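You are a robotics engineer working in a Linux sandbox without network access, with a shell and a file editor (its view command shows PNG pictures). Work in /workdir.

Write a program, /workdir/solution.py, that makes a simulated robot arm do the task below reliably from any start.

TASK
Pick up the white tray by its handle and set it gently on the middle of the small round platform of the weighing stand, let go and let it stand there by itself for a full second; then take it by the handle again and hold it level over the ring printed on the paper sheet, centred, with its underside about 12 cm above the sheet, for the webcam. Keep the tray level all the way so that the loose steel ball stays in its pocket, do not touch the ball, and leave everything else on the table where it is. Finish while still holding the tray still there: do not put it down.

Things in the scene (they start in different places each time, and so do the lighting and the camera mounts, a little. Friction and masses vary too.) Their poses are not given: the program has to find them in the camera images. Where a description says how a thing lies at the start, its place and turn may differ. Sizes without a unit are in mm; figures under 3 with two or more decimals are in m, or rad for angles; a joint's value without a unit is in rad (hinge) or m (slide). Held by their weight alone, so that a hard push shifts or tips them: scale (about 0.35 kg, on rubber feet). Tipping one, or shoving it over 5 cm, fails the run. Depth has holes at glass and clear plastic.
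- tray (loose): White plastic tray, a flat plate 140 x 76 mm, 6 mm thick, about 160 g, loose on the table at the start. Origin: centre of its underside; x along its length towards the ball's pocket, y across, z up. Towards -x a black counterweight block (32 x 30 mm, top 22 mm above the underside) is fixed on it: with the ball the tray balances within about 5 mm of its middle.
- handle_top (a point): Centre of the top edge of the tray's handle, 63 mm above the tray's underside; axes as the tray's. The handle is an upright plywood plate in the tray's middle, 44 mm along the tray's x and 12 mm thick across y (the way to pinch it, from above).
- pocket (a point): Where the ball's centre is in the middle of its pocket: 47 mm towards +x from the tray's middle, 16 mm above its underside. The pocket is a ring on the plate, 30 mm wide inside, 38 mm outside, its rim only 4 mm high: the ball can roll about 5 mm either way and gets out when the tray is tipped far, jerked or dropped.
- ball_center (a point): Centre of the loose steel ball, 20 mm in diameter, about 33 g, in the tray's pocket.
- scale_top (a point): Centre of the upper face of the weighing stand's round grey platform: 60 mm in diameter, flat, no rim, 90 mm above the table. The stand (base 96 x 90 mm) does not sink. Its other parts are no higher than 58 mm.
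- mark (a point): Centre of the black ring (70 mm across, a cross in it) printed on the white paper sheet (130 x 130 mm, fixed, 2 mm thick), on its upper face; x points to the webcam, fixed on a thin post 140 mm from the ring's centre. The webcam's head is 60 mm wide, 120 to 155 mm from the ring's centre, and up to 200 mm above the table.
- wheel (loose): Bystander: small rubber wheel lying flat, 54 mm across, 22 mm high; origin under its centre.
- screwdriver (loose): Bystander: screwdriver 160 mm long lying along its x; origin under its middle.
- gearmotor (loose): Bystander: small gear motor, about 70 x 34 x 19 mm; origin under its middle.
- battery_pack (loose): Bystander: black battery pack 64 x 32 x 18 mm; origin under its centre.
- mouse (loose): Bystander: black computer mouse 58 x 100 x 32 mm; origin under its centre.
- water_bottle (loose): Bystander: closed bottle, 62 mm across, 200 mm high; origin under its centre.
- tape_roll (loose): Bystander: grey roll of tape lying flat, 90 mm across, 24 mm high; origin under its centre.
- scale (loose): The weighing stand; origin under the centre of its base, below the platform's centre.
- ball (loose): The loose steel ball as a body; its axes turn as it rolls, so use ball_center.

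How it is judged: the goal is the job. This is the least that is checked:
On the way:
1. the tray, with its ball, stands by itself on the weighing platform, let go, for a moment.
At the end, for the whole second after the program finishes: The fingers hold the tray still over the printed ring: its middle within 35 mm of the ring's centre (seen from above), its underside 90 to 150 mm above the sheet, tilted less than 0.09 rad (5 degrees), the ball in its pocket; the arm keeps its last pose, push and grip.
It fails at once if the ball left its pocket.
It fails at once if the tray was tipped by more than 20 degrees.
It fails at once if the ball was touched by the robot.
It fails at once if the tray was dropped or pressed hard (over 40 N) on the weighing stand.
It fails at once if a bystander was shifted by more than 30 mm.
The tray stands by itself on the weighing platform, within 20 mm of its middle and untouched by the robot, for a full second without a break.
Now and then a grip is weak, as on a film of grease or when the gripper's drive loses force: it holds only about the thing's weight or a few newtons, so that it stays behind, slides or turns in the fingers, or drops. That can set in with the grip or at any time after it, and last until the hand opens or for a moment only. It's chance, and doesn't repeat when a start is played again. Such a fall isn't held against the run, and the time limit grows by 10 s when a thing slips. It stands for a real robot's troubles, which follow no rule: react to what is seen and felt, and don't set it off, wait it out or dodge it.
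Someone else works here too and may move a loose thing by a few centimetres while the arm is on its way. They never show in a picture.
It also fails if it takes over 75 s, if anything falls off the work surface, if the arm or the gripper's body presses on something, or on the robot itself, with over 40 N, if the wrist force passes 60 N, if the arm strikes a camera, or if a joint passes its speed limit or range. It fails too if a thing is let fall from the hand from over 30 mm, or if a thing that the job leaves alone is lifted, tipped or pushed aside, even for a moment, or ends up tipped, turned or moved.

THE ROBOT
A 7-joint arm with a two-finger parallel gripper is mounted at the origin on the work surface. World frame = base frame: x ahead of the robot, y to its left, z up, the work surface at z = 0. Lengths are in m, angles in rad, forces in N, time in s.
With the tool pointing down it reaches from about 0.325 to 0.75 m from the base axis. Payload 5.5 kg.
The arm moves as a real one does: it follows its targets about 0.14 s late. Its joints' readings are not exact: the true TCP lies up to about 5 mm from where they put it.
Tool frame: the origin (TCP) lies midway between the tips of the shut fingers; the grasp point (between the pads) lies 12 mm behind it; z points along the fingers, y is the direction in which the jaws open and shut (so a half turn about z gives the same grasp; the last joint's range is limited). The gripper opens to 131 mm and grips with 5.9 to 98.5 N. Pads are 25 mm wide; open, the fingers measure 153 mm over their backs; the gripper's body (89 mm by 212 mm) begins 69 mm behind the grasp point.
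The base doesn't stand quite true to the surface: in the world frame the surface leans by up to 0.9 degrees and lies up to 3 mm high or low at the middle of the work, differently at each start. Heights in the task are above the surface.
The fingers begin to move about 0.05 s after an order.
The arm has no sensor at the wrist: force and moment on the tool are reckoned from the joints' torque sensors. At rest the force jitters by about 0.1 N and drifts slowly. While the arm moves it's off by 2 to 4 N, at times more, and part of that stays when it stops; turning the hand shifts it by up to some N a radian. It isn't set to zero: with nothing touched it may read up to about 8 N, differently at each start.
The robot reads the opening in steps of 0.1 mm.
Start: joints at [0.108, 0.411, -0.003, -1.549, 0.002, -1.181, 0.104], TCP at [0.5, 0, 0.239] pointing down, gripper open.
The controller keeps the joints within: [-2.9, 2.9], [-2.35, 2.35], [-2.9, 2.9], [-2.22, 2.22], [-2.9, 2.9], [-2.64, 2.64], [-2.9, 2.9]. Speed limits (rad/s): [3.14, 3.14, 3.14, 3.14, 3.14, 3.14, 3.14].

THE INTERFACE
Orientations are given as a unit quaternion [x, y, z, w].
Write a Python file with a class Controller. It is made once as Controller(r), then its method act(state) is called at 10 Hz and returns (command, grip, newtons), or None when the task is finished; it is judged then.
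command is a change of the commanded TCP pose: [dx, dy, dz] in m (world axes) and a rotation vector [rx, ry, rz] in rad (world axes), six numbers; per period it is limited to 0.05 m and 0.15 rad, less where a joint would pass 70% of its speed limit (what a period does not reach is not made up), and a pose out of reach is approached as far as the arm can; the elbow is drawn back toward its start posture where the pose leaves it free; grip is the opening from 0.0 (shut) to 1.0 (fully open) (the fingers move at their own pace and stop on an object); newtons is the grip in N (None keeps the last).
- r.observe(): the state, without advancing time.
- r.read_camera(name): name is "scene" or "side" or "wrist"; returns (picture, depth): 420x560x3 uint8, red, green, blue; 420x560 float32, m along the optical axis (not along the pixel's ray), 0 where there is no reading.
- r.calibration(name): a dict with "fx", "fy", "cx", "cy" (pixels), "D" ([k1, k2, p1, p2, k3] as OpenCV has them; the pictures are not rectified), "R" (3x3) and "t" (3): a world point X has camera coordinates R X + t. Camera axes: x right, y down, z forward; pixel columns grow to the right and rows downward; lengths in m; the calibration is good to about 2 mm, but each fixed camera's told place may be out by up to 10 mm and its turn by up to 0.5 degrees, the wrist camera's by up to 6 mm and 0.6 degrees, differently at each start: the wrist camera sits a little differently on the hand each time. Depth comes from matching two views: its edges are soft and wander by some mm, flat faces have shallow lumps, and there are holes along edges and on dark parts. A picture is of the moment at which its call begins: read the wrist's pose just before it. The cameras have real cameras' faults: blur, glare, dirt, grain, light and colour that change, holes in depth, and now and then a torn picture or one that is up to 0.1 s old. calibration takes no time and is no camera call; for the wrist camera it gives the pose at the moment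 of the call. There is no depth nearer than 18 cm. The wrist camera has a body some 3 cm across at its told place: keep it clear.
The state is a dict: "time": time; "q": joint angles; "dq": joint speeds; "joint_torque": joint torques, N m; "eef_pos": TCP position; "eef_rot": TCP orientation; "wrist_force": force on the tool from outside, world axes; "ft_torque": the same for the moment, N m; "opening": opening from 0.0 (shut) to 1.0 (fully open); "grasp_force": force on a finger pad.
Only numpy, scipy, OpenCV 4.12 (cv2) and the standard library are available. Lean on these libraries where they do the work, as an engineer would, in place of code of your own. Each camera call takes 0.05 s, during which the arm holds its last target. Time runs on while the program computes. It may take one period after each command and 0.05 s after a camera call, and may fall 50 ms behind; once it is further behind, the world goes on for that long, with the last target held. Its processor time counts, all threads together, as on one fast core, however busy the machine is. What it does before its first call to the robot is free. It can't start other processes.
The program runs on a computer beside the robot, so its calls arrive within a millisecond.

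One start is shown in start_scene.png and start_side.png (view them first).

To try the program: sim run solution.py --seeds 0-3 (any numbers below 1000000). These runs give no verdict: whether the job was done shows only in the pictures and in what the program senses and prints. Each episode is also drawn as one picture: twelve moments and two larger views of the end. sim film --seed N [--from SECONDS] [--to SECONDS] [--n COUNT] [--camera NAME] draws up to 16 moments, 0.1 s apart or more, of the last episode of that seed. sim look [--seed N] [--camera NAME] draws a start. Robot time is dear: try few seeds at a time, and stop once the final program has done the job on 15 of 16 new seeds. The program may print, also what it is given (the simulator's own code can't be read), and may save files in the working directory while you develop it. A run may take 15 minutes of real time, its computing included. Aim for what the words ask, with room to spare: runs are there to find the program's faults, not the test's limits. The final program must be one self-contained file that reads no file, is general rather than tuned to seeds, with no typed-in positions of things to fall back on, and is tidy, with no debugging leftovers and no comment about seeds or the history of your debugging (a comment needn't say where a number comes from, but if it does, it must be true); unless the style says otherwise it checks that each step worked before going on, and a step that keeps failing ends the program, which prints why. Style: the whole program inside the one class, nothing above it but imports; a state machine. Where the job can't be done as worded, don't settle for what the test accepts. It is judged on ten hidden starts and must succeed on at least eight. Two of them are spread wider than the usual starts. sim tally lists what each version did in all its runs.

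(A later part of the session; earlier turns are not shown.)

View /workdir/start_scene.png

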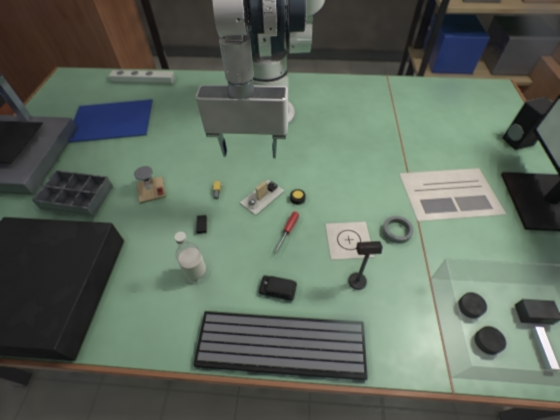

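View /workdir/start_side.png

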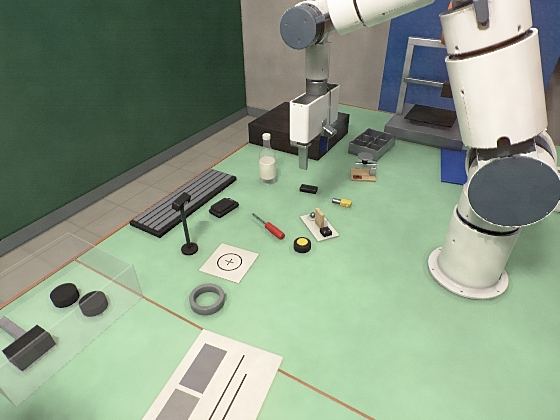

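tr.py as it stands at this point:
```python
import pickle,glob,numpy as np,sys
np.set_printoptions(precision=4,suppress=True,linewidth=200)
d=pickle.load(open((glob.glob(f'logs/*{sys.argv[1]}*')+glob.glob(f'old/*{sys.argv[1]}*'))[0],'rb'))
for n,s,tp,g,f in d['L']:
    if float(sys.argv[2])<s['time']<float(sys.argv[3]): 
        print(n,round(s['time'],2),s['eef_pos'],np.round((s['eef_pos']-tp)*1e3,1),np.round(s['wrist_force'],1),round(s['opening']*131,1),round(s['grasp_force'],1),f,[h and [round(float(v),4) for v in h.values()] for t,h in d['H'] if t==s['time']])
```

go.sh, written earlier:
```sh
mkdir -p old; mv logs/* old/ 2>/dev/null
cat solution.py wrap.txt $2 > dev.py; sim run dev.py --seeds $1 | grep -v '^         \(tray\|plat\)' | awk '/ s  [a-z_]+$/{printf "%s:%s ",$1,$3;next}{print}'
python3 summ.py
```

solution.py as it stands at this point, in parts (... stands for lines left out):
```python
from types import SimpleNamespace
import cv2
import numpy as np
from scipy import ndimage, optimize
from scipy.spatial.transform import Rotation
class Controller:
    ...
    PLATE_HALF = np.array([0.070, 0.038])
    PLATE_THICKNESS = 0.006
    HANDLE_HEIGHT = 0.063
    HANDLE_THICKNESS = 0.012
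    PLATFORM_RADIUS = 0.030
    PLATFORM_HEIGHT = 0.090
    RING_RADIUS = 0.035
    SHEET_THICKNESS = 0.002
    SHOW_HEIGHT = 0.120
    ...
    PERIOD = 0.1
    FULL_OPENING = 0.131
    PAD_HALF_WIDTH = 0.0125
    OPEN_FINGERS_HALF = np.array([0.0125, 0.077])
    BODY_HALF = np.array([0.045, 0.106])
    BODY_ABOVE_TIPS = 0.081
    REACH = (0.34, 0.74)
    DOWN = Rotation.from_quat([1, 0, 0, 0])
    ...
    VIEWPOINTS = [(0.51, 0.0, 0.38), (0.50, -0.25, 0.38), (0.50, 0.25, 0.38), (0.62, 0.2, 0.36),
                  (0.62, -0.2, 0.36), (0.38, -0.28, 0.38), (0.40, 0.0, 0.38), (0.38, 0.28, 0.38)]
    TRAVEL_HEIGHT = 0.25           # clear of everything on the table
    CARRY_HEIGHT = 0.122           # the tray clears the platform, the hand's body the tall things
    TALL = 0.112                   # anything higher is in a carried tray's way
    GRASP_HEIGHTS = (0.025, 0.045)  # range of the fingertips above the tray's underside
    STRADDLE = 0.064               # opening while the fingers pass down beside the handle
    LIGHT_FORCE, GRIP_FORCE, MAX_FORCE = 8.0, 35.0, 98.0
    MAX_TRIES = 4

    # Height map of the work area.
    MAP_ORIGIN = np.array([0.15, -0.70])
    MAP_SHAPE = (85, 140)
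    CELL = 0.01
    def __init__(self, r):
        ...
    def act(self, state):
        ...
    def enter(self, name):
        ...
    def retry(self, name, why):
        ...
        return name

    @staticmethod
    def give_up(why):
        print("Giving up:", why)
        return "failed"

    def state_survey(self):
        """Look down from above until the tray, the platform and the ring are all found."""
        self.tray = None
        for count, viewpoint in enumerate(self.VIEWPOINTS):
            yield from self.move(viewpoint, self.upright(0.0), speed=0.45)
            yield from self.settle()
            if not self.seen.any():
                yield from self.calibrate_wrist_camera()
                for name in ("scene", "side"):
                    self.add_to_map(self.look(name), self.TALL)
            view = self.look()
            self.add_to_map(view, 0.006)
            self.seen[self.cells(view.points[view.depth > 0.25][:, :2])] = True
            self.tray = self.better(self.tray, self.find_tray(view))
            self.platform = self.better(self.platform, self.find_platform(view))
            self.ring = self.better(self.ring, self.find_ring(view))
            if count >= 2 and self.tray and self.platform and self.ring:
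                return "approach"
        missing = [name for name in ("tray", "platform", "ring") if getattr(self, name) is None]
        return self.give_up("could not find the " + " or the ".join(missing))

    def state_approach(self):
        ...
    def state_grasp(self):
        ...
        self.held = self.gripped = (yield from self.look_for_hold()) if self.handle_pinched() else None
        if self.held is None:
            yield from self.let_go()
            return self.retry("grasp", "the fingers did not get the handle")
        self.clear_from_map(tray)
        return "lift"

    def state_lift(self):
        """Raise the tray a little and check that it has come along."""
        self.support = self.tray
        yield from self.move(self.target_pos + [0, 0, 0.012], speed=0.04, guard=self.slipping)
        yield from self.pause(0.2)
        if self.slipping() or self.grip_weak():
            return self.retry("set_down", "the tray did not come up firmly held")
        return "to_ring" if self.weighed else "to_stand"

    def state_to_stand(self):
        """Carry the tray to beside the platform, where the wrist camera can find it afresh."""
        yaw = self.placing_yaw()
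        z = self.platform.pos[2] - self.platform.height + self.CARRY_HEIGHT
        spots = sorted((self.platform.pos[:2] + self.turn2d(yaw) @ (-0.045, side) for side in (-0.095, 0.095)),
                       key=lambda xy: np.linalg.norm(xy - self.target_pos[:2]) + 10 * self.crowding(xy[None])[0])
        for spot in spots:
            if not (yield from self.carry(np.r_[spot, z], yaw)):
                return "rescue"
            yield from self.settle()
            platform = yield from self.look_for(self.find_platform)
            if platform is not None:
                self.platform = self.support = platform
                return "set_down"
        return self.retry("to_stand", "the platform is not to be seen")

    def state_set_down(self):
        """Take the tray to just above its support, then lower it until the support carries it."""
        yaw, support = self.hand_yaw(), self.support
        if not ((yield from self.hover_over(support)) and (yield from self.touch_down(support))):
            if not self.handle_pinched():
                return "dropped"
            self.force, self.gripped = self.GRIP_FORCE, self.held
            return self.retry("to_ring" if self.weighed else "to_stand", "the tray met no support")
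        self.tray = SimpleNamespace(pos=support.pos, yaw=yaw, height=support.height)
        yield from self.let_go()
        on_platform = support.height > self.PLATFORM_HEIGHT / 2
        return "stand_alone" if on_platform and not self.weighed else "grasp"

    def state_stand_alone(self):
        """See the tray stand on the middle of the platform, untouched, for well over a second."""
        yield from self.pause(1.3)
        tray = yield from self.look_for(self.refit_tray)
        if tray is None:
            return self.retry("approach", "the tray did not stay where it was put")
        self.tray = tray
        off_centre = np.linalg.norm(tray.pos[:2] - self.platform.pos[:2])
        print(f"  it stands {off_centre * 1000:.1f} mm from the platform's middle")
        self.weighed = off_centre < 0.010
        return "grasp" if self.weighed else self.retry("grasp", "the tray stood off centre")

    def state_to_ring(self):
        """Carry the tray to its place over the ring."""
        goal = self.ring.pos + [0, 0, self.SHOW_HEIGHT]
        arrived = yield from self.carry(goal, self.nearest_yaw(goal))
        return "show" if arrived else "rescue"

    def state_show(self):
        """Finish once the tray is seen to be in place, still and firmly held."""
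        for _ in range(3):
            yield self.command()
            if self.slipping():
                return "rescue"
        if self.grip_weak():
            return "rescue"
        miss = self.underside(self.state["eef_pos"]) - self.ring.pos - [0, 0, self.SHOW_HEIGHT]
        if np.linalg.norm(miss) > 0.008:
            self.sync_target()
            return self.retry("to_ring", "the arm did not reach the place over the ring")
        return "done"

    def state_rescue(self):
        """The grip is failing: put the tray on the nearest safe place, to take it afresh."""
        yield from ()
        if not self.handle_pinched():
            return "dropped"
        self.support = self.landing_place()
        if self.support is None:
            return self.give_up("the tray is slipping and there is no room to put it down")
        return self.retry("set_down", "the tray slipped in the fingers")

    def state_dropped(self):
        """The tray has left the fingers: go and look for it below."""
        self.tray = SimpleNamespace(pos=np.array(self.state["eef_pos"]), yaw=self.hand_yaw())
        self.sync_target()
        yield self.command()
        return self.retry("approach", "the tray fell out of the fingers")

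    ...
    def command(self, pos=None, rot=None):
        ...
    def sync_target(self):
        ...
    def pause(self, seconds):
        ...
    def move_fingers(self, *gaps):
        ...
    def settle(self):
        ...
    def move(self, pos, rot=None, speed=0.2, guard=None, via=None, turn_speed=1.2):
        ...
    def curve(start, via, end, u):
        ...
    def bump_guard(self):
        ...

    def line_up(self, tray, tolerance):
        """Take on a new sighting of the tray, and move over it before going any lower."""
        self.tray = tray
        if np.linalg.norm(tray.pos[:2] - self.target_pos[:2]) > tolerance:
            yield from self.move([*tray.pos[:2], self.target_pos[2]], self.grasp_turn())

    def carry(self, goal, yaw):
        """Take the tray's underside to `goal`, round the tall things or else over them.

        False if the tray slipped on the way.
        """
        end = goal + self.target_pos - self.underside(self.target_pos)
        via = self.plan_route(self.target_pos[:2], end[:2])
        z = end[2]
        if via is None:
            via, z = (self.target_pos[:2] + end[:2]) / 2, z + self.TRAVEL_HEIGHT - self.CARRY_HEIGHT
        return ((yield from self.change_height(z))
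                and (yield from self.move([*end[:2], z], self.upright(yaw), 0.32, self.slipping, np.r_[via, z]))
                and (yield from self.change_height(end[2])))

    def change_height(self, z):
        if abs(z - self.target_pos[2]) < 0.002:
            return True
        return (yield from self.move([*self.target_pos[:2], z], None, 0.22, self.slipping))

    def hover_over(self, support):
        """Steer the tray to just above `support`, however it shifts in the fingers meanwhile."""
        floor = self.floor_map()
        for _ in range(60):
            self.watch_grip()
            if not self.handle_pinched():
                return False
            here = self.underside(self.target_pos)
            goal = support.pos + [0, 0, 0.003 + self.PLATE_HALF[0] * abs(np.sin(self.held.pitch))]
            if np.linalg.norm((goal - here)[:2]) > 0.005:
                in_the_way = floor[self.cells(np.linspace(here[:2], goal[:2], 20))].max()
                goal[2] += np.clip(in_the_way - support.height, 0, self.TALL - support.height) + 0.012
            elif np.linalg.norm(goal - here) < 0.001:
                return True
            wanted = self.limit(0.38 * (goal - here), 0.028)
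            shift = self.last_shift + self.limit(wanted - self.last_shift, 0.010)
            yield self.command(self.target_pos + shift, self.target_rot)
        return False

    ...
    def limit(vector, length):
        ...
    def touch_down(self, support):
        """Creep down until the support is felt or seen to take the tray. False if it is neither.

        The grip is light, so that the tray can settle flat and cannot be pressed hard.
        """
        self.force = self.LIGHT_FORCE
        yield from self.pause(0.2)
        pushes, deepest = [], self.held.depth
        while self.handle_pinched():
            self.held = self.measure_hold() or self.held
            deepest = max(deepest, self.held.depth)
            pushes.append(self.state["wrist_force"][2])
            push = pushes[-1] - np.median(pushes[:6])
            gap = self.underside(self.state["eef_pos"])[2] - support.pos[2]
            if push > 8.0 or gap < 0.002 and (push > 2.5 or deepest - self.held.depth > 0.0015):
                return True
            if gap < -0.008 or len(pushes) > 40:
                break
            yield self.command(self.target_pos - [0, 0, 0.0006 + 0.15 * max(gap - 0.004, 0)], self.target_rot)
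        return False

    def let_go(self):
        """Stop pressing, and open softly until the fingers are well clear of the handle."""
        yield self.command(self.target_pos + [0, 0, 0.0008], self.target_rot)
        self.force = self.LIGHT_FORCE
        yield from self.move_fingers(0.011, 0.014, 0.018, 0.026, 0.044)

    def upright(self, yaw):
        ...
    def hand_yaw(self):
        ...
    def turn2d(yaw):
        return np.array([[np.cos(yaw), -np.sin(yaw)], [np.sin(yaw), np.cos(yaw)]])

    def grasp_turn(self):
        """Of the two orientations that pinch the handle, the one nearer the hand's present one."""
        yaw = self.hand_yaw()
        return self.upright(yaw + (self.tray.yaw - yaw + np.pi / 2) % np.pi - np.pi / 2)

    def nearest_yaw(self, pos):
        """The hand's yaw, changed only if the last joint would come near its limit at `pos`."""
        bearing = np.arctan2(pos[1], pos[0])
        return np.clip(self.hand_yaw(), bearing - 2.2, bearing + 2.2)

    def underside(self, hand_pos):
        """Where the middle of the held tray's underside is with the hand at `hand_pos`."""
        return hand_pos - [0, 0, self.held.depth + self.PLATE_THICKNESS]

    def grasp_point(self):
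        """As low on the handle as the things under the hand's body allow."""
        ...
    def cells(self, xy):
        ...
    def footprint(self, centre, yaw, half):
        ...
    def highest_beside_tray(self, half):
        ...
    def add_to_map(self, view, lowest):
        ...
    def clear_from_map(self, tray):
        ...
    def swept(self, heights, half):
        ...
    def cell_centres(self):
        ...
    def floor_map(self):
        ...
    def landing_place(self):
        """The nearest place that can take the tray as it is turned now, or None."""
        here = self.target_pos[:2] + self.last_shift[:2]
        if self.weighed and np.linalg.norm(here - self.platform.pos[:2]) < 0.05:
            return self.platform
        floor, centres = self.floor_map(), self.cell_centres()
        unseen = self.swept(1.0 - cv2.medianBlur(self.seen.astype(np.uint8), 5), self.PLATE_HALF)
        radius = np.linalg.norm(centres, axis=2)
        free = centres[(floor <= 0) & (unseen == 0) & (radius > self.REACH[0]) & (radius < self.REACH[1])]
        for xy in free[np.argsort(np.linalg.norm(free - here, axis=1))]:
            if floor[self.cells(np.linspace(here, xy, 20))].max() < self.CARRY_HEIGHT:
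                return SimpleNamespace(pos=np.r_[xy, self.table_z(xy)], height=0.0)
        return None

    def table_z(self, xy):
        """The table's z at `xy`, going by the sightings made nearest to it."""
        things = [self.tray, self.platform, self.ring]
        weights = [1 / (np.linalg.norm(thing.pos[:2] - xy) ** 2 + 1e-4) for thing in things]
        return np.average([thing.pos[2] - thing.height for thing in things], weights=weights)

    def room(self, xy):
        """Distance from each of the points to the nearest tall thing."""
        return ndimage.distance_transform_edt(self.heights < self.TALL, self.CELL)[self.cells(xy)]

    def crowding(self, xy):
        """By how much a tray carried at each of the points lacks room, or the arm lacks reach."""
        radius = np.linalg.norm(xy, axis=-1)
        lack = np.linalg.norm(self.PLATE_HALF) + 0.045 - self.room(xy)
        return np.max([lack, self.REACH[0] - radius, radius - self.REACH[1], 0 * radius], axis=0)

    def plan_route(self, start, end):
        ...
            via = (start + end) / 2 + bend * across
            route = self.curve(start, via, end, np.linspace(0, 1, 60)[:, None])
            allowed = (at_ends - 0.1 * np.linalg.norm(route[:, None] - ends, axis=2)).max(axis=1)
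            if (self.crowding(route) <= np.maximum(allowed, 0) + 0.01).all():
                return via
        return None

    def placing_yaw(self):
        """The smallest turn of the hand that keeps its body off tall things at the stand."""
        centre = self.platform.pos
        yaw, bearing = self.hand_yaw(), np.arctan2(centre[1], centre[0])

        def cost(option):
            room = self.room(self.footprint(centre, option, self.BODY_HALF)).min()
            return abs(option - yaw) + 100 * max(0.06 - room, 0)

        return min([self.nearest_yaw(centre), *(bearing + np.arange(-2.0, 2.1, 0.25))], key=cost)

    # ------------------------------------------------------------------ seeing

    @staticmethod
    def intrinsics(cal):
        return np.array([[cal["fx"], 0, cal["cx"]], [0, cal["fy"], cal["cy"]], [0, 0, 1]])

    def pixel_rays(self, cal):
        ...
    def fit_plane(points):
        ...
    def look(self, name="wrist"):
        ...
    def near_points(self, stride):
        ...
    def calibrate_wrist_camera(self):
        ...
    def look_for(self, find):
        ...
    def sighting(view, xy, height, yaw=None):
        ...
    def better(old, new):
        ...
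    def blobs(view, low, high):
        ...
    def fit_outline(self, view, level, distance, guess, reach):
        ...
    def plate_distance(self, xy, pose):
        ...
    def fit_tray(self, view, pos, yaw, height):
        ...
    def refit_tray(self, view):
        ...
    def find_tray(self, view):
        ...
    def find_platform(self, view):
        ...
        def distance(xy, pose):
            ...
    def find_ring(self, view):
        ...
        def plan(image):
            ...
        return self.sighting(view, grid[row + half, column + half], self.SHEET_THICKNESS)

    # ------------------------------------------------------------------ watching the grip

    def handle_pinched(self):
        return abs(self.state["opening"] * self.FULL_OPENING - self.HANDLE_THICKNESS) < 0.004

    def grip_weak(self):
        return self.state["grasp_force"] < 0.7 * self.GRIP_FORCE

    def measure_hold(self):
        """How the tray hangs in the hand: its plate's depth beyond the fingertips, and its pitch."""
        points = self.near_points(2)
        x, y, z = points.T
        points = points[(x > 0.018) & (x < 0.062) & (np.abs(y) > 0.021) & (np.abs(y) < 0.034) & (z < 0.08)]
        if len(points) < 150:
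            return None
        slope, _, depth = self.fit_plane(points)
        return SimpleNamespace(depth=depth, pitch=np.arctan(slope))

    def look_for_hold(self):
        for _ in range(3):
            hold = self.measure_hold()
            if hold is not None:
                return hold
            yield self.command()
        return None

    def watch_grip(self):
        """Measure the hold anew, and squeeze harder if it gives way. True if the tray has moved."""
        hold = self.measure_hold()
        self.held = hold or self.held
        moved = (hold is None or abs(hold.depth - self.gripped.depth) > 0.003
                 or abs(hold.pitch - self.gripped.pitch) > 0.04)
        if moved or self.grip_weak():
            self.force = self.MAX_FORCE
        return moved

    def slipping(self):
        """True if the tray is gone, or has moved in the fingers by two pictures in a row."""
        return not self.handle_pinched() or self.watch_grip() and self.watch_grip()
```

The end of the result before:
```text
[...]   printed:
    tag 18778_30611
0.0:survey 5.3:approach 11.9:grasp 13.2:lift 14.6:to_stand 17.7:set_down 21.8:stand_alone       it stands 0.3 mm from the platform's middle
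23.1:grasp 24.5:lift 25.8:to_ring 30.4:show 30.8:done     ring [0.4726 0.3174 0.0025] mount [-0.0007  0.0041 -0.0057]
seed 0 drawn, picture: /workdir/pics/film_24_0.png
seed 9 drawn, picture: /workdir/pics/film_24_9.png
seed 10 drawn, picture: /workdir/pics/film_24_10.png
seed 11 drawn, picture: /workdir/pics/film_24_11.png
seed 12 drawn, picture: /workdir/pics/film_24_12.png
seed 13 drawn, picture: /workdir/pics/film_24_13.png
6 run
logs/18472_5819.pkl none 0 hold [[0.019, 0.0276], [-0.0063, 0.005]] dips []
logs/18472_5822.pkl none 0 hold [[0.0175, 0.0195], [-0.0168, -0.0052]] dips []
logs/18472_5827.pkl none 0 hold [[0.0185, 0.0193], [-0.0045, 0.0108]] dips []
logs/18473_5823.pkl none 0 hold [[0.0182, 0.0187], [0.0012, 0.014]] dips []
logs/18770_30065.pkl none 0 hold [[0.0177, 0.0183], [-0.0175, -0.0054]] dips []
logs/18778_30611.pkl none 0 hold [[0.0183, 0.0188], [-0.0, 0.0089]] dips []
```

```bash
cd /workdir; python3 - <<'E'
import pickle,glob,numpy as np
for tag,t in (('6854',17.4),('6855',8.6),('22774',18.4),('5822',18.2),('30611',9.0)):
    d=pickle.load(open((glob.glob(f'logs/*_{tag}*')+glob.glob(f'old/*_{tag}*'))[0],'rb'))
    p=[s['eef_pos'] for n,s,*_ in d['L'] if n=='stand_alone'][-1]; 
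    n,s,*_=min(d['L'],key=lambda l:abs(l[1]['time']-t)); q=s['eef_pos']
    print(tag,n,np.linalg.norm((p-q)[:2]).round(3),q[2].round(3))
s=open('solution.py').read()
s=s.replace("0.0006 + 0.15 * max(gap - 0.004, 0)","0.0004 + 0.15 * max(gap - 0.003, 0)").replace("self.target_pos + [0, 0, 0.0008]","self.target_pos + [0, 0, 0.0012]").replace("len(pushes) > 40","len(pushes) > 50")
open('solution.py','w').write(s)
E
cat > injA.txt <<'E'

_B2=Controller
class Controller(_B2):
    done=None
    def act(s,st):
        if s.done is None: s.done=set(); s.t0={}; s.rng=np.random.default_rng(); s.when={'to_stand':s.rng.uniform(.5,3.5),'to_ring':s.rng.uniform(.3,3.5)}
        n=s.name; s.t0.setdefault(n,st['time'])
        if n in s.when and n not in s.done and st['time']-s.t0[n]>s.when[n]:
            s.done.add(n); s.gripped=SimpleNamespace(depth=s.gripped.depth-.005,pitch=s.gripped.pitch); print('INJECT',st['eef_pos'])
        return super().act(st)
E
bash go.sh 14-16 injA.txt
```

```text
6854 to_stand 0.148 0.14
6855 approach 0.238 0.157
22774 to_stand 0.111 0.151
5822 to_stand 0.108 0.146
30611 approach 0.157 0.209
seed 14: ran (52.29 s, 0.14 s of it while the program computed)
  peaks (forces smoothed over 0.04 s; joint_speed as a share of its limit): {'wrist_N': 8.86, 'joint_speed': 0.3}
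  printed:
    tag 19022_14691
0.1:survey 5.5:approach 11.0:grasp 12.4:lift 13.7:to_stand     INJECT [0.6022 0.0014 0.147 ]
15.8:rescue       setback: the tray slipped in the fingers
15.8:set_down 20.7:grasp 22.4:lift 23.7:to_stand 27.4:set_down 32.4:stand_alone       it stands 1.3 mm from the platform's middle
33.7:grasp 35.1:lift 36.4:to_ring     INJECT [ 0.4811 -0.3025  0.1459]
37.5:rescue       setback: the tray slipped in the fingers
37.5:set_down 41.4:grasp 42.7:lift 44.0:to_ring 50.4:show 50.8:done     ring [ 0.5124  0.3112 -0.0005] mount [-0.0031  0.0024 -0.004 ]
seed 15: ran (52.48 s, 0.12 s of it while the program computed)
  peaks (forces smoothed over 0.04 s; joint_speed as a share of its limit): {'wrist_N': 12.4, 'joint_speed': 0.34}
  printed:
    tag 19022_14695
0.1:survey 5.5:approach 11.7:grasp 13.1:lift 14.4:to_stand     INJECT [0.6031 0.2498 0.1419]
17.4:rescue       setback: the tray slipped in the fingers
17.4:set_down 22.3:grasp 24.1:lift 25.4:to_stand 32.1:set_down 36.4:stand_alone       it stands 1.4 mm from the platform's middle
37.7:grasp 39.1:lift 40.4:to_ring     INJECT [ 0.5909 -0.1728  0.1417]
42.2:rescue       setback: the tray slipped in the fingers
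42.2:set_down 45.8:grasp 47.1:lift 48.4:to_ring 50.6:show 51.0:done     ring [ 0.6057 -0.0608 -0.0047] mount [-0.0006 -0.0045 -0.006 ]
seed 16: ran (51.58 s, 0.12 s of it while the program computed)
  peaks (forces smoothed over 0.04 s; joint_speed as a share of its limit): {'wrist_N': 12.82, 'joint_speed': 0.59}; upsets: ['scale was moved 20 mm at 9.4 s']
  printed:
    tag 19022_14692
0.1:survey 5.5:approach 12.0:grasp 13.4:lift 14.7:to_stand     INJECT [ 0.4437 -0.224   0.148 ]
16.8:rescue       setback: the tray slipped in the fingers
16.8:set_down 22.2:grasp 23.5:lift 24.8:to_stand 28.0:set_down 32.8:stand_alone       it stands 1.0 mm from the platform's middle
34.1:grasp 35.5:lift 36.8:to_ring     INJECT [ 0.5675 -0.0382  0.148 ]
38.5:rescue       setback: the tray slipped in the fingers
38.5:set_down 43.4:grasp 45.2:lift 46.5:to_ring 49.7:show 50.1:done     ring [0.4505 0.204  0.0021] mount [-0.0042  0.0002 -0.0059]
seed 14 drawn, picture: /workdir/pics/film_27_14.png
seed 15 drawn, picture: /workdir/pics/film_27_15.png
seed 16 drawn, picture: /workdir/pics/film_27_16.png
3 run
logs/19022_14691.pkl none 0 hold [[0.0177, 0.0203], [-0.0227, -0.0035]] dips []
logs/19022_14692.pkl none 0 hold [[0.018, 0.0219], [-0.0033, 0.0204]] dips []
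logs/19022_14695.pkl none 0 hold [[0.0193, 0.022], [-0.0027, 0.0104]] dips [('lift', 13.1, 9.7, 98.0), ('lift', 13.3, 6.5, 98.0), ('lift', 13.4, 6.5, 98.0), ('lift', 13.6, 6.5, 98.0), ('lift', 13.7, 6.5, 98.0)]
```

```bash
cd /workdir; python3 tr.py 14695 12.8 23
```

View /workdir/pics/film_27_15.png

```text
grasp 12.88 [0.6186 0.3204 0.025 ] [1.6 0.9 0.9] [-2.8 -3.   2.6] 11.9 35.0 35.0 []
grasp 12.97 [0.6186 0.3203 0.025 ] [1.6 0.9 0.9] [-2.7 -3.   2.2] 11.9 35.0 35.0 []
lift 13.07 [0.6187 0.3203 0.0251] [1.6 0.9 0.6] [-2.6 -2.8  2.2] 12.0 9.7 98.0 [[0.0197, 0.0061], [0.0197, 0.0063]]
lift 13.28 [0.6187 0.3203 0.0251] [ 1.7  0.9 -0.8] [-2.6 -3.   1.8] 12.0 6.5 98.0 [[0.0199, 0.0038]]
lift 13.43 [0.6188 0.3204 0.0252] [ 1.8  0.9 -3.3] [-2.7 -3.   1.6] 12.0 6.5 98.0 [[0.02, 0.0061]]
lift 13.57 [0.6185 0.3201 0.0257] [ 1.4  0.7 -6.1] [-2.  -2.4  1.5] 12.0 6.5 98.0 [[0.0204, 0.0042]]
lift 13.72 [0.6173 0.3196 0.026 ] [ 0.3  0.1 -8.4] [-1.9 -2.4  1.1] 12.0 6.5 98.0 [[0.0205, 0.0073]]
lift 13.88 [0.6171 0.3196 0.0294] [ 0.1  0.1 -6.5] [-2.6 -2.7 -1.6] 11.6 98.0 98.0 [[0.0217, 0.0005]]
lift 14.03 [0.6183 0.3201 0.0343] [ 1.3  0.6 -1.9] [-2.6 -2.  -1.9] 11.6 98.0 98.0 [[0.0217, 0.0021]]
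lift 14.18 [0.6184 0.3201 0.0363] [1.4 0.7 0.2] [-3.3 -2.  -2.7] 11.6 98.0 98.0 []
lift 14.28 [0.6184 0.3201 0.0367] [1.4 0.6 0.5] [-3.3 -2.1 -2.6] 11.6 98.0 98.0 []
to_stand 14.38 [0.6184 0.3201 0.0369] [ 1.4  0.6 -0.5] [-3.2 -2.  -2.7] 11.6 98.0 98.0 [[0.0216, 0.0042], [0.0217, 0.003]]
to_stand 14.57 [0.6184 0.3201 0.037 ] [ 1.4  0.7 -7.1] [-3.  -1.9 -2.7] 11.6 98.0 98.0 [[0.0218, 0.001]]
to_stand 14.72 [0.6182 0.32   0.0384] [  1.2   0.6 -19.7] [-3.  -1.9 -3.1] 11.6 98.0 98.0 [[0.0216, 0.004]]
to_stand 14.88 [0.6187 0.3197 0.0455] [  1.7   0.3 -32. ] [-2.2 -1.9 -2.7] 11.6 98.0 98.0 [[0.0217, 0.0037]]
to_stand 15.03 [0.6195 0.3188 0.0599] [  2.5  -0.6 -39.2] [-1.8 -1.4 -1.7] 11.6 98.0 98.0 [[0.0216, 0.0051]]
to_stand 15.18 [0.6199 0.3189 0.0796] [  2.9  -0.5 -39.1] [-1.3 -1.2 -2.1] 11.6 98.0 98.0 [[0.0216, 0.0061]]
to_stand 15.32 [0.6187 0.322  0.1005] [  1.7   2.6 -32. ] [-1.8 -0.1 -1.9] 11.6 98.0 98.0 [[0.0217, 0.003]]
to_stand 15.47 [0.6193 0.3209 0.1197] [  2.3   1.5 -19.7] [-0.7 -0.8  0.2] 11.6 98.0 98.0 [[0.0217, 0.0028]]
to_stand 15.62 [0.6191 0.3205 0.1331] [ 2.1  1.1 -7.5] [-1.6 -1.7 -0.8] 11.6 98.0 98.0 [[0.0216, 0.004]]
to_stand 15.78 [0.6187 0.3203 0.1395] [ 1.7  0.9 -1. ] [-1.8 -1.6 -2.2] 11.6 98.0 98.0 [[0.0216, 0.0043]]
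to_stand 15.93 [0.6183 0.3201 0.1408] [1.4 1.4 0.3] [-1.7 -1.5 -2.6] 11.6 98.0 98.0 [[0.0219, -0.0001]]
to_stand 16.07 [0.6183 0.32   0.141 ] [1.8 3.1 0.5] [-1.8 -1.4 -2.6] 11.6 98.0 98.0 [[0.0215, 0.0062]]
to_stand 16.23 [0.6186 0.32   0.1419] [2.9 6.4 1.4] [-1.7 -1.3 -2.7] 11.6 98.0 98.0 [[0.0218, 0.002]]
to_stand 16.38 [0.6183 0.3196 0.1428] [ 3.8 11.1  2.2] [-1.5 -1.  -2. ] 11.6 98.0 98.0 [[0.0216, 0.0058]]
to_stand 16.52 [0.6164 0.3171 0.1416] [ 3.5 15.8  1. ] [-2.5 -0.5 -1.8] 11.6 98.0 98.0 [[0.0218, -0.0001]]
to_stand 16.68 [0.6161 0.3098 0.1417] [ 5.3 17.9  1.2] [-2.  -1.  -0.6] 11.6 98.0 98.0 [[0.0216, 0.0032]]
to_stand 16.82 [0.6145 0.3023 0.1417] [ 6.4 22.3  1.2] [-1.5 -0.6 -0.2] 11.6 98.0 98.0 [[0.0218, 0.0017]]
to_stand 16.98 [0.6125 0.2926 0.1417] [ 7.6 26.8  1.2] [-1.3 -1.6 -0.1] 11.6 98.0 98.0 [[0.0215, 0.0077]]
to_stand 17.12 [0.6099 0.2807 0.1418] [ 8.8 31.5  1.3] [-1.5 -0.5 -0.7] 11.6 98.0 98.0 [[0.0217, 0.0014]]
to_stand 17.27 [0.6068 0.2664 0.1418] [10.  36.1  1.3] [-1.2 -0.4 -1.9] 11.6 98.0 98.0 [[0.0216, 0.0048]]
set_down 17.43 [0.6031 0.2498 0.1419] [ 9.5 33.2  9.8] [-1.8 -1.7 -1.4] 11.6 98.0 98.0 [[0.0217, 0.001], [0.0216, 0.0037], [0.0216, 0.0042]]
set_down 17.68 [0.5996 0.23   0.1421] [ 7.7 20.  25.2] [-1.8  0.6  0. ] 11.6 98.0 98.0 [[0.0216, 0.0048]]
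set_down 17.82 [0.5949 0.2183 0.1324] [ 2.4  5.5 33.5] [-3.  -1.1 -0.3] 11.6 98.0 98.0 [[0.0215, 0.0064]]
set_down 17.98 [0.5957 0.2113 0.1228] [ 2.2 -6.1 35.9] [-3.5 -1.   1.5] 11.6 98.0 98.0 [[0.0217, 0.0026]]
set_down 18.12 [0.5944 0.212  0.1022] [ 0.3 -8.4 22.7] [-3.6 -2.1  0.6] 11.6 98.0 98.0 [[0.0217, 0.0036]]
set_down 18.27 [0.5938 0.2179 0.0879] [-0.7 -4.3 25.7] [-3.1 -2.   0.2] 11.6 98.0 98.0 [[0.0217, 0.0025]]
set_down 18.43 [0.5954 0.2216 0.0801] [ 0.7 -1.7 30.4] [-2.8 -1.9  1. ] 11.6 98.0 98.0 [[0.0217, 0.0029]]
set_down 18.57 [0.5952 0.2228 0.0637] [ 0.4 -1.2 21.8] [-3.  -1.  -0.4] 11.6 98.0 98.0 [[0.0217, 0.0026]]
set_down 18.73 [0.5952 0.2238 0.0505] [ 0.4 -0.5 13.5] [-3.1 -1.6 -1. ] 11.6 98.0 98.0 [[0.0217, 0.0013]]
set_down 18.88 [0.596  0.2245 0.0431] [ 1.1 -0.1  9.1] [-2.4 -1.1  0. ] 11.6 98.0 98.0 [[0.0216, 0.0032]]
set_down 19.02 [0.5963 0.225  0.0384] [1.3 0.3 6.2] [-3.1 -1.   0. ] 11.6 98.0 98.0 [[0.0217, 0.0024]]
set_down 19.18 [0.5964 0.2253 0.0353] [1.4 0.4 4.2] [-2.6 -1.2 -0.1] 11.6 98.0 98.0 [[0.0215, 0.0053]]
set_down 19.32 [0.5965 0.2254 0.0334] [1.5 0.5 3. ] [-3.4 -0.9 -0. ] 11.6 98.0 98.0 [[0.0216, 0.0053]]
set_down 19.48 [0.5965 0.2255 0.0322] [1.5 0.5 2.2] [-3.2 -0.5  0.2] 11.6 98.0 98.0 [[0.0215, 0.005]]
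set_down 19.62 [0.5966 0.2255 0.0315] [1.6 0.5 1.5] [-3.3 -0.7  0.3] 11.6 98.0 8.0 [[0.0216, 0.0042]]
set_down 19.77 [0.5966 0.2254 0.031 ] [1.6 0.4 1. ] [-3.2 -0.5  0.3] 12.0 8.0 8.0 []
set_down 19.88 [0.5966 0.2253 0.0309] [1.6 0.3 1.6] [-3.  -0.4  0.3] 12.0 8.0 8.0 [[0.0218, 0.003]]
set_down 20.02 [0.5966 0.2251 0.0309] [1.6 0.2 2.3] [-2.9 -0.3  0.2] 12.0 8.0 8.0 [[0.0217, 0.0045]]
set_down 20.18 [0.5966 0.2251 0.0302] [1.6 0.1 2.2] [-3.  -0.4  0.2] 12.0 8.0 8.0 [[0.0217, 0.0024]]
set_down 20.32 [0.5967 0.225  0.0296] [1.7 0.1 2. ] [-2.8 -0.1  0.2] 12.0 8.0 8.0 [[0.0219, 0.0008]]
set_down 20.48 [0.5964 0.2254 0.0289] [1.5 0.4 1.7] [-2.3 -0.5 -0. ] 12.0 8.0 8.0 [[0.022, -0.0027]]
set_down 20.62 [0.5964 0.2254 0.0284] [1.4 0.5 1.6] [-2.3 -0.8  0.1] 12.0 8.0 8.0 [[0.0218, 0.0027]]
set_down 20.77 [0.5963 0.2255 0.028 ] [1.4 0.5 1.7] [-2.2 -1.1  0.1] 12.0 8.0 8.0 [[0.0218, 0.0016]]
set_down 20.93 [0.5963 0.2255 0.0276] [1.3 0.6 1.6] [-2.6 -1.3  0.2] 12.0 8.0 8.0 [[0.0216, 0.0078]]
set_down 21.07 [0.5963 0.2255 0.0272] [1.3 0.6 1.6] [-2.7 -1.2 -0.1] 12.0 8.0 8.0 [[0.0217, 0.0036]]
set_down 21.23 [0.5963 0.2255 0.0268] [1.3 0.6 1.6] [-2.5 -1.2 -0.1] 12.0 8.0 8.0 [[0.0218, 0.0035]]
set_down 21.38 [0.5963 0.2255 0.0264] [1.3 0.6 1.6] [-2.6 -1.4  0.2] 12.0 8.0 8.0 [[0.0219, -0.001]]
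set_down 21.52 [0.5964 0.2255 0.0262] [1.4 0.6 1.8] [-2.7 -1.4  1.6] 12.0 8.0 8.0 [[0.0218, 0.0032]]
set_down 21.68 [0.5965 0.2256 0.026 ] [1.5 0.7 0.4] [-3.2 -1.3  5.1] 12.0 8.0 8.0 [[0.0217, 0.007]]
set_down 21.82 [0.5966 0.2256 0.0259] [1.6 0.6 0.3] [-3.8 -1.3  7.9] 12.0 8.0 8.0 []
set_down 21.93 [0.5966 0.2256 0.026 ] [1.6 0.6 0.4] [-3.6 -1.3  7.7] 12.0 8.0 8.0 []
set_down 22.02 [0.5963 0.2255 0.0256] [ 1.3  0.6 -0. ] [-2.6 -1.6  2.3] 13.2 0.0 8.0 []
set_down 22.12 [0.5964 0.2256 0.0258] [1.5 0.7 0.2] [-2.5 -1.8  2.4] 16.4 0.0 8.0 []
set_down 22.23 [0.5961 0.2255 0.0255] [ 1.1  0.5 -0.1] [-2.9 -2.1  1.9] 22.1 0.0 8.0 []
grasp 22.32 [0.5964 0.2255 0.0258] [1.4 0.6 0.2] [-2.3 -2.1  2.1] 30.6 0.0 8.0 []
grasp 22.43 [0.596  0.2256 0.0256] [ 1.1  0.7 -0. ] [-2.4 -2.   1.9] 42.2 0.0 8.0 []
grasp 22.52 [0.5959 0.2255 0.0257] [1.  0.6 0.1] [-2.6 -2.   2.2] 43.7 0.0 8.0 []
grasp 22.62 [0.5963 0.2255 0.026 ] [1.3 0.6 0.4] [-2.6 -1.7  2.2] 44.0 0.0 8.0 []
grasp 22.73 [0.5963 0.2255 0.026 ] [ 0.  -0.   0.3] [-2.9 -1.7  1.9] 44.0 0.0 8.0 []
grasp 22.88 [0.5963 0.2256 0.0261] [-0.   0.1  1.5] [-2.9 -1.7  1.9] 44.0 0.0 8.0 []
grasp 22.98 [0.5965 0.2257 0.0263] [0.2 0.1 2.8] [-2.8 -1.7  2. ] 44.0 0.0 8.0 []
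```

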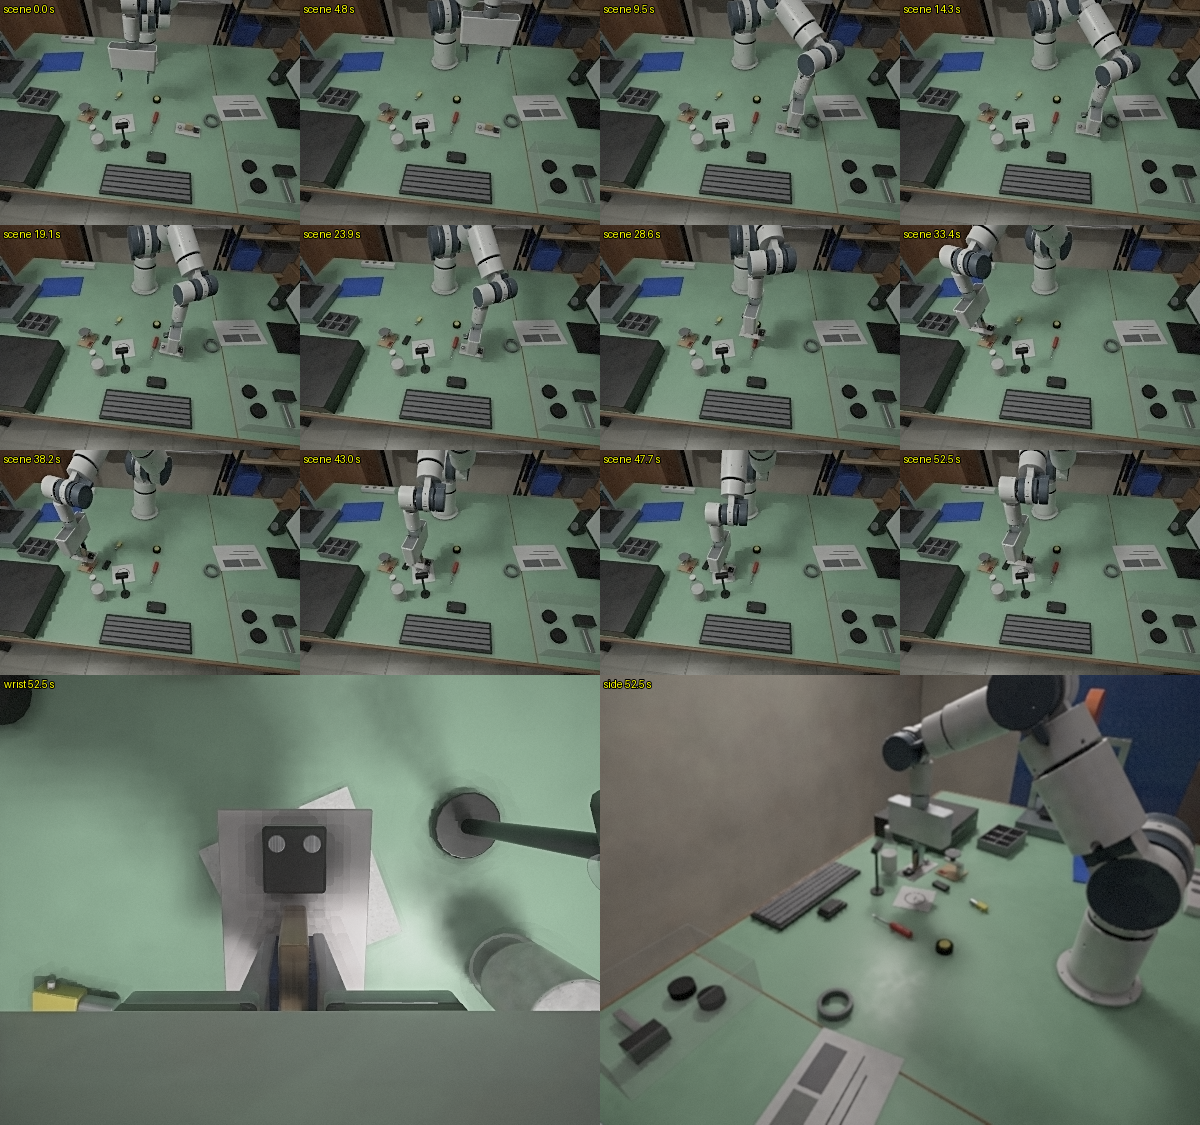

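```bash
cd /workdir; python3 - <<'E'
s=open('solution.py').read()
def between(a,b,new):
    global s
    i=s.index(a); j=s.index(b,i) if b else len(s); s=s[:i]+new+s[j:]
def rep(a,b):
    global s
    assert s.count(a)==1,a
    s=s.replace(a,b)
between("    def state_lift","    def state_set_down",'''    def state_lift(self):
        """Raise the tray a little and check that it has come along."""
        if not (yield from self.move(self.target_pos + [0, 0, 0.012], speed=0.04, guard=self.slipping)):
            return self.after_slip()
        yield from self.pause(0.1)
        if self.slipping():
            return self.after_slip()
        return "to_ring" if self.weighed else "to_stand"

    def state_to_stand(self):
        """Bring the tray so close over the platform that the wrist camera just sees it past the edge.

        The stand may have been moved; if it is hidden from there, look from further aside.
        """
        centre, height = self.platform.pos, self.platform.height
        extent = np.array([self.PLATE_HALF[0], self.BODY_HALF[1]])
        yaw = self.clear_yaw(centre, [np.zeros(2), self.CLOSE_LOOK], extent, 0.05)
        wide = sorted((centre[:2] + self.turn2d(yaw) @ offset for offset in self.WIDE_LOOKS),
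                      key=lambda xy: self.crowding(xy[None])[0])
        stops = [(centre[:2] + self.turn2d(yaw) @ self.CLOSE_LOOK, height + 0.013, "set_down")]
        stops += [(xy, self.CARRY_HEIGHT, "to_stand") for xy in wide]
        for xy, level, then in stops:
            if not (yield from self.carry(xy, centre[2] - height, level, yaw)):
                return self.after_slip()
            yield from self.settle()
            platform = yield from self.look_for(self.find_platform)
            if platform is not None:
                self.platform = self.support = platform
                return then if then == "set_down" else self.retry(then, "the stand was not where expected")
        return self.retry("to_stand", "the platform is not to be seen")

''')
rep('''            self.force, self.gripped = self.GRIP_FORCE, self.held
''','''            self.force, self.gripped = self.GRIP_FORCE, self.held
            yield from self.pause(0.2)
''')
between("    def state_to_ring","    def state_dropped",'''    def state_to_ring(self):
        """Carry the tray to its place over the ring."""
        centre = self.ring.pos
        yaw = self.clear_yaw(centre, [np.zeros(2)], self.PLATE_HALF, 0.035)
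        level = self.ring.height + self.SHOW_HEIGHT
        arrived = yield from self.carry(centre[:2], centre[2] - self.ring.height, level, yaw)
        return "show" if arrived else self.after_slip()

    def state_show(self):
        """Finish once the tray is seen to be in place, still and firmly held."""
        for _ in range(3):
            yield self.command()
            if self.slipping():
                return self.after_slip()
        miss = self.underside(self.state["eef_pos"]) - self.ring.pos - [0, 0, self.SHOW_HEIGHT]
        if np.linalg.norm(miss) > 0.008:
            self.sync_target()
            return self.retry("to_ring", "the arm did not reach the place over the ring")
        return "done"

''')
rep('''    def state_survey(self):''','''    def after_slip(self):
        """The grip is failing: the tray goes down on the nearest safe place, to be taken afresh."""
        if not self.handle_pinched():
            return "dropped"
        self.support = self.landing_place()
        if self.support is None:
            return self.give_up("the tray is slipping and there is no room to put it down")
        return self.retry("set_down", "the grip gave way")

    def state_survey(self):''')
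between("    def carry(","    def change_height",'''    def carry(self, xy, table_z, height, yaw):
        """Take the tray's underside to `height` over `xy`, round the tall things or else over them.

        False if the tray slipped on the way.
        """
        hand_z = table_z + self.held.depth + self.PLATE_THICKNESS
        via, z = self.plan_route(self.target_pos[:2], xy), hand_z + self.CARRY_HEIGHT
        if via is None:
            via, z = (self.target_pos[:2] + xy) / 2, hand_z + self.TRAVEL_HEIGHT
        return ((yield from self.change_height(z))
                and (yield from self.move([*xy, z], self.upright(yaw), 0.32, self.slipping, np.r_[via, z]))
                and (yield from self.change_height(hand_z + height)))

''')
rep("elif np.linalg.norm(goal - here) < 0.001:","elif here[2] < goal[2] + 0.001:")
between("    def nearest_yaw","    def underside","")
rep('''        if self.weighed and np.linalg.norm(here - self.platform.pos[:2]) < 0.05:
            return self.platform
''','''        if np.linalg.norm(here - self.tray.pos[:2]) < 0.04:
            return self.tray
''')
between("    def placing_yaw","    # ------------------------------------------------------------------ seeing",'''    def clear_yaw(self, centre, offsets, half, margin):
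        """The smallest turn of the hand that leaves a rectangle `margin` from the tall things.

        The rectangle turns with the hand and is tried at each of the offsets from `centre`.
        The last joint stays well within its range.
        """
        yaw, bearing = self.hand_yaw(), np.arctan2(centre[1], centre[0])
        options = [np.clip(yaw, bearing - 2.2, bearing + 2.2), *(bearing + np.arange(-2.2, 2.3, 0.2))]
        room = self.room_map()

        def cost(option):
            covered = [self.footprint(centre[:2] + self.turn2d(option) @ offset, option, half) for offset in offsets]
            return abs(option - yaw) + 100 * max(margin - room[self.cells(np.vstack(covered))].min(), 0)

        return min(options, key=cost)

''')
between("    def room(self","    def crowding",'''    def room_map(self):
        """For each cell, the distance to the nearest tall thing."""
        return ndimage.distance_transform_edt(self.heights < self.TALL, self.CELL)

''')
rep("- self.room(xy)","- self.room_map()[self.cells(xy)]")
rep('''    LIGHT_FORCE,''','''    CLOSE_LOOK = np.array([-0.02, 0.052])  # the hand's offsets from the platform, turning with the hand
    WIDE_LOOKS = np.array([[-0.045, 0.095], [-0.045, -0.095]])
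    LIGHT_FORCE,''')
between("    def grip_weak","    def measure_hold","")
between("    def watch_grip",None,'''    def watch_grip(self):
        """Measure the hold anew. If it is felt or seen to give way, squeeze harder and return True."""
        hold = self.measure_hold()
        self.held = hold or self.held
        failing = (self.state["grasp_force"] < 0.7 * self.GRIP_FORCE or hold is None
                   or abs(hold.depth - self.gripped.depth) > 0.003 or abs(hold.pitch - self.gripped.pitch) > 0.04)
        if failing:
            self.force = self.MAX_FORCE
        return failing

    def slipping(self):
        """True if the tray is gone, or the grip is failing by two looks in a row."""
        return not self.handle_pinched() or (self.watch_grip() and self.watch_grip())
''')
open('solution.py','w').write(s)
E
cat > injB.txt <<'E'

_B2=Controller
class Controller(_B2):
    mode=None
    def act(s,st):
        if s.mode is None: s.mode='wait'; s.t0={}; s.k=0
        c=super().act(st)
        n=s.name; s.t0.setdefault(n,st['time'])
        if c is None: return c
        if s.mode=='wait' and n=='lift': s.mode='stay'; print('INJECT stay behind')
        if s.mode=='stay':
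            if s.gap>.02: s.mode='wait2'
            else: return c[0],.0124/.131,c[2]
        if s.mode=='wait2' and n=='to_ring' and st['time']-s.t0[n]>2.5: s.mode='slide'; print('INJECT slide',st['eef_pos'])
        if s.mode=='slide':
            s.k+=1
            if s.gap>.02 or n=='dropped' or n=='approach' or s.k>12: s.mode='end'
            else: return c[0],min(.0116+.00005*s.k,.0122)/.131,6.
        return c
E
bash go.sh 17-19 injB.txt
```

```text
seed 17: ran (51.7 s)
  peaks (forces smoothed over 0.04 s; joint_speed as a share of its limit): {'wrist_N': 5.3, 'joint_speed': 0.3}
  printed:
    tag 19719_19711
0.0:survey 5.3:approach 10.2:grasp 11.6:lift     INJECT stay behind
      setback: the grip gave way
11.8:set_down 13.7:grasp 15.3:lift 16.5:to_stand 25.2:set_down 29.8:stand_alone       it stands 1.5 mm from the platform's middle
31.1:grasp 32.5:lift 33.6:to_ring     INJECT slide [ 0.5427 -0.2596  0.1478]
      setback: the grip gave way
36.4:set_down 38.4:dropped       setback: the tray fell out of the fingers
38.5:approach 44.2:grasp 45.5:lift 46.8:to_ring 49.8:show 50.2:done     ring [ 0.5523 -0.0515 -0.0001] mount [ 0.0024  0.0002 -0.0067]
seed 18: ran (44.4 s, 0.05 s of it while the program computed)
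  peaks (forces smoothed over 0.04 s; joint_speed as a share of its limit): {'wrist_N': 9.06, 'joint_speed': 0.41}; upsets: ['scale was moved 35 mm at 25.3 s']
  printed:
    tag 19719_19715
0.0:survey 5.4:approach 10.8:grasp 12.2:lift       setback: the grip gave way
12.2:set_down 13.6:grasp 14.9:lift     INJECT stay behind
      setback: the grip gave way
15.1:set_down 17.3:grasp 19.1:lift 20.2:to_stand       setback: the stand was not where expected
29.9:to_stand 31.8:set_down 36.3:stand_alone       it stands 1.3 mm from the platform's middle
37.6:grasp 39.0:lift 40.2:to_ring 42.5:show 42.9:done     ring [ 0.5576 -0.0332  0.0017] mount [-0.0044  0.0019 -0.0065]
seed 19: ran (51.15 s)
  peaks (forces smoothed over 0.04 s; joint_speed as a share of its limit): {'wrist_N': 8.29, 'joint_speed': 0.3}
  printed:
    tag 19719_19714
0.0:survey 5.3:approach 10.7:grasp 12.1:lift     INJECT stay behind
      setback: the grip gave way
12.2:set_down 14.2:grasp 15.8:lift 17.0:to_stand 22.6:set_down 27.2:stand_alone       it stands 1.1 mm from the platform's middle
28.6:grasp 29.9:lift 31.1:to_ring     INJECT slide [ 0.3926 -0.2342  0.1454]
      setback: the grip gave way
33.9:set_down 35.9:dropped       setback: the tray fell out of the fingers
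36.0:approach 41.7:grasp 43.0:lift 44.2:to_ring 49.2:show 49.6:done     ring [ 0.3958  0.2063 -0.0018] mount [-0.002 -0.002 -0.003]
seed 17 drawn, picture: /workdir/pics/film_30_17.png
seed 18 drawn, picture: /workdir/pics/film_30_18.png
seed 19 drawn, picture: /workdir/pics/film_30_19.png
3 run
logs/19719_19711.pkl none 0 hold [[0.0169, 0.0785], [-0.0277, 0.0123]] dips [('set_down', 36.4, 6.0, 98.0), ('set_down', 36.6, 6.0, 98.0), ('set_down', 36.8, 6.0, 98.0), ('set_down', 37.0, 6.0, 98.0), ('set_down', 37.1, 5.1, 98.0), ('set_down', 37.2, 3.3, 98.0), ('set_down', 37.4, 1.5, 98.0), ('set_down', 37.5, 0.6, 98.0), ('set_down', 37.7, 1.5, 98.0), ('set_down', 37.9, 1.0, 98.0), ('set_down', 38.0, 0.0, 98.0)]
logs/19719_19714.pkl none 0 hold [[0.0166, 0.0782], [-0.0271, 0.0234]] dips [('set_down', 33.9, 6.0, 98.0), ('set_down', 34.1, 6.0, 98.0), ('set_down', 34.3, 6.0, 98.0), ('set_down', 34.5, 6.0, 98.0), ('set_down', 34.6, 5.1, 98.0), ('set_down', 34.8, 3.3, 98.0), ('set_down', 34.9, 1.5, 98.0), ('set_down', 35.0, 0.2, 98.0), ('set_down', 35.2, 0.0, 98.0), ('set_down', 35.4, 0.0, 98.0), ('set_down', 35.5, 0.0, 98.0)]
logs/19719_19715.pkl none 0 hold [[0.017, 0.0202], [-0.0134, -0.002]] dips []
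```

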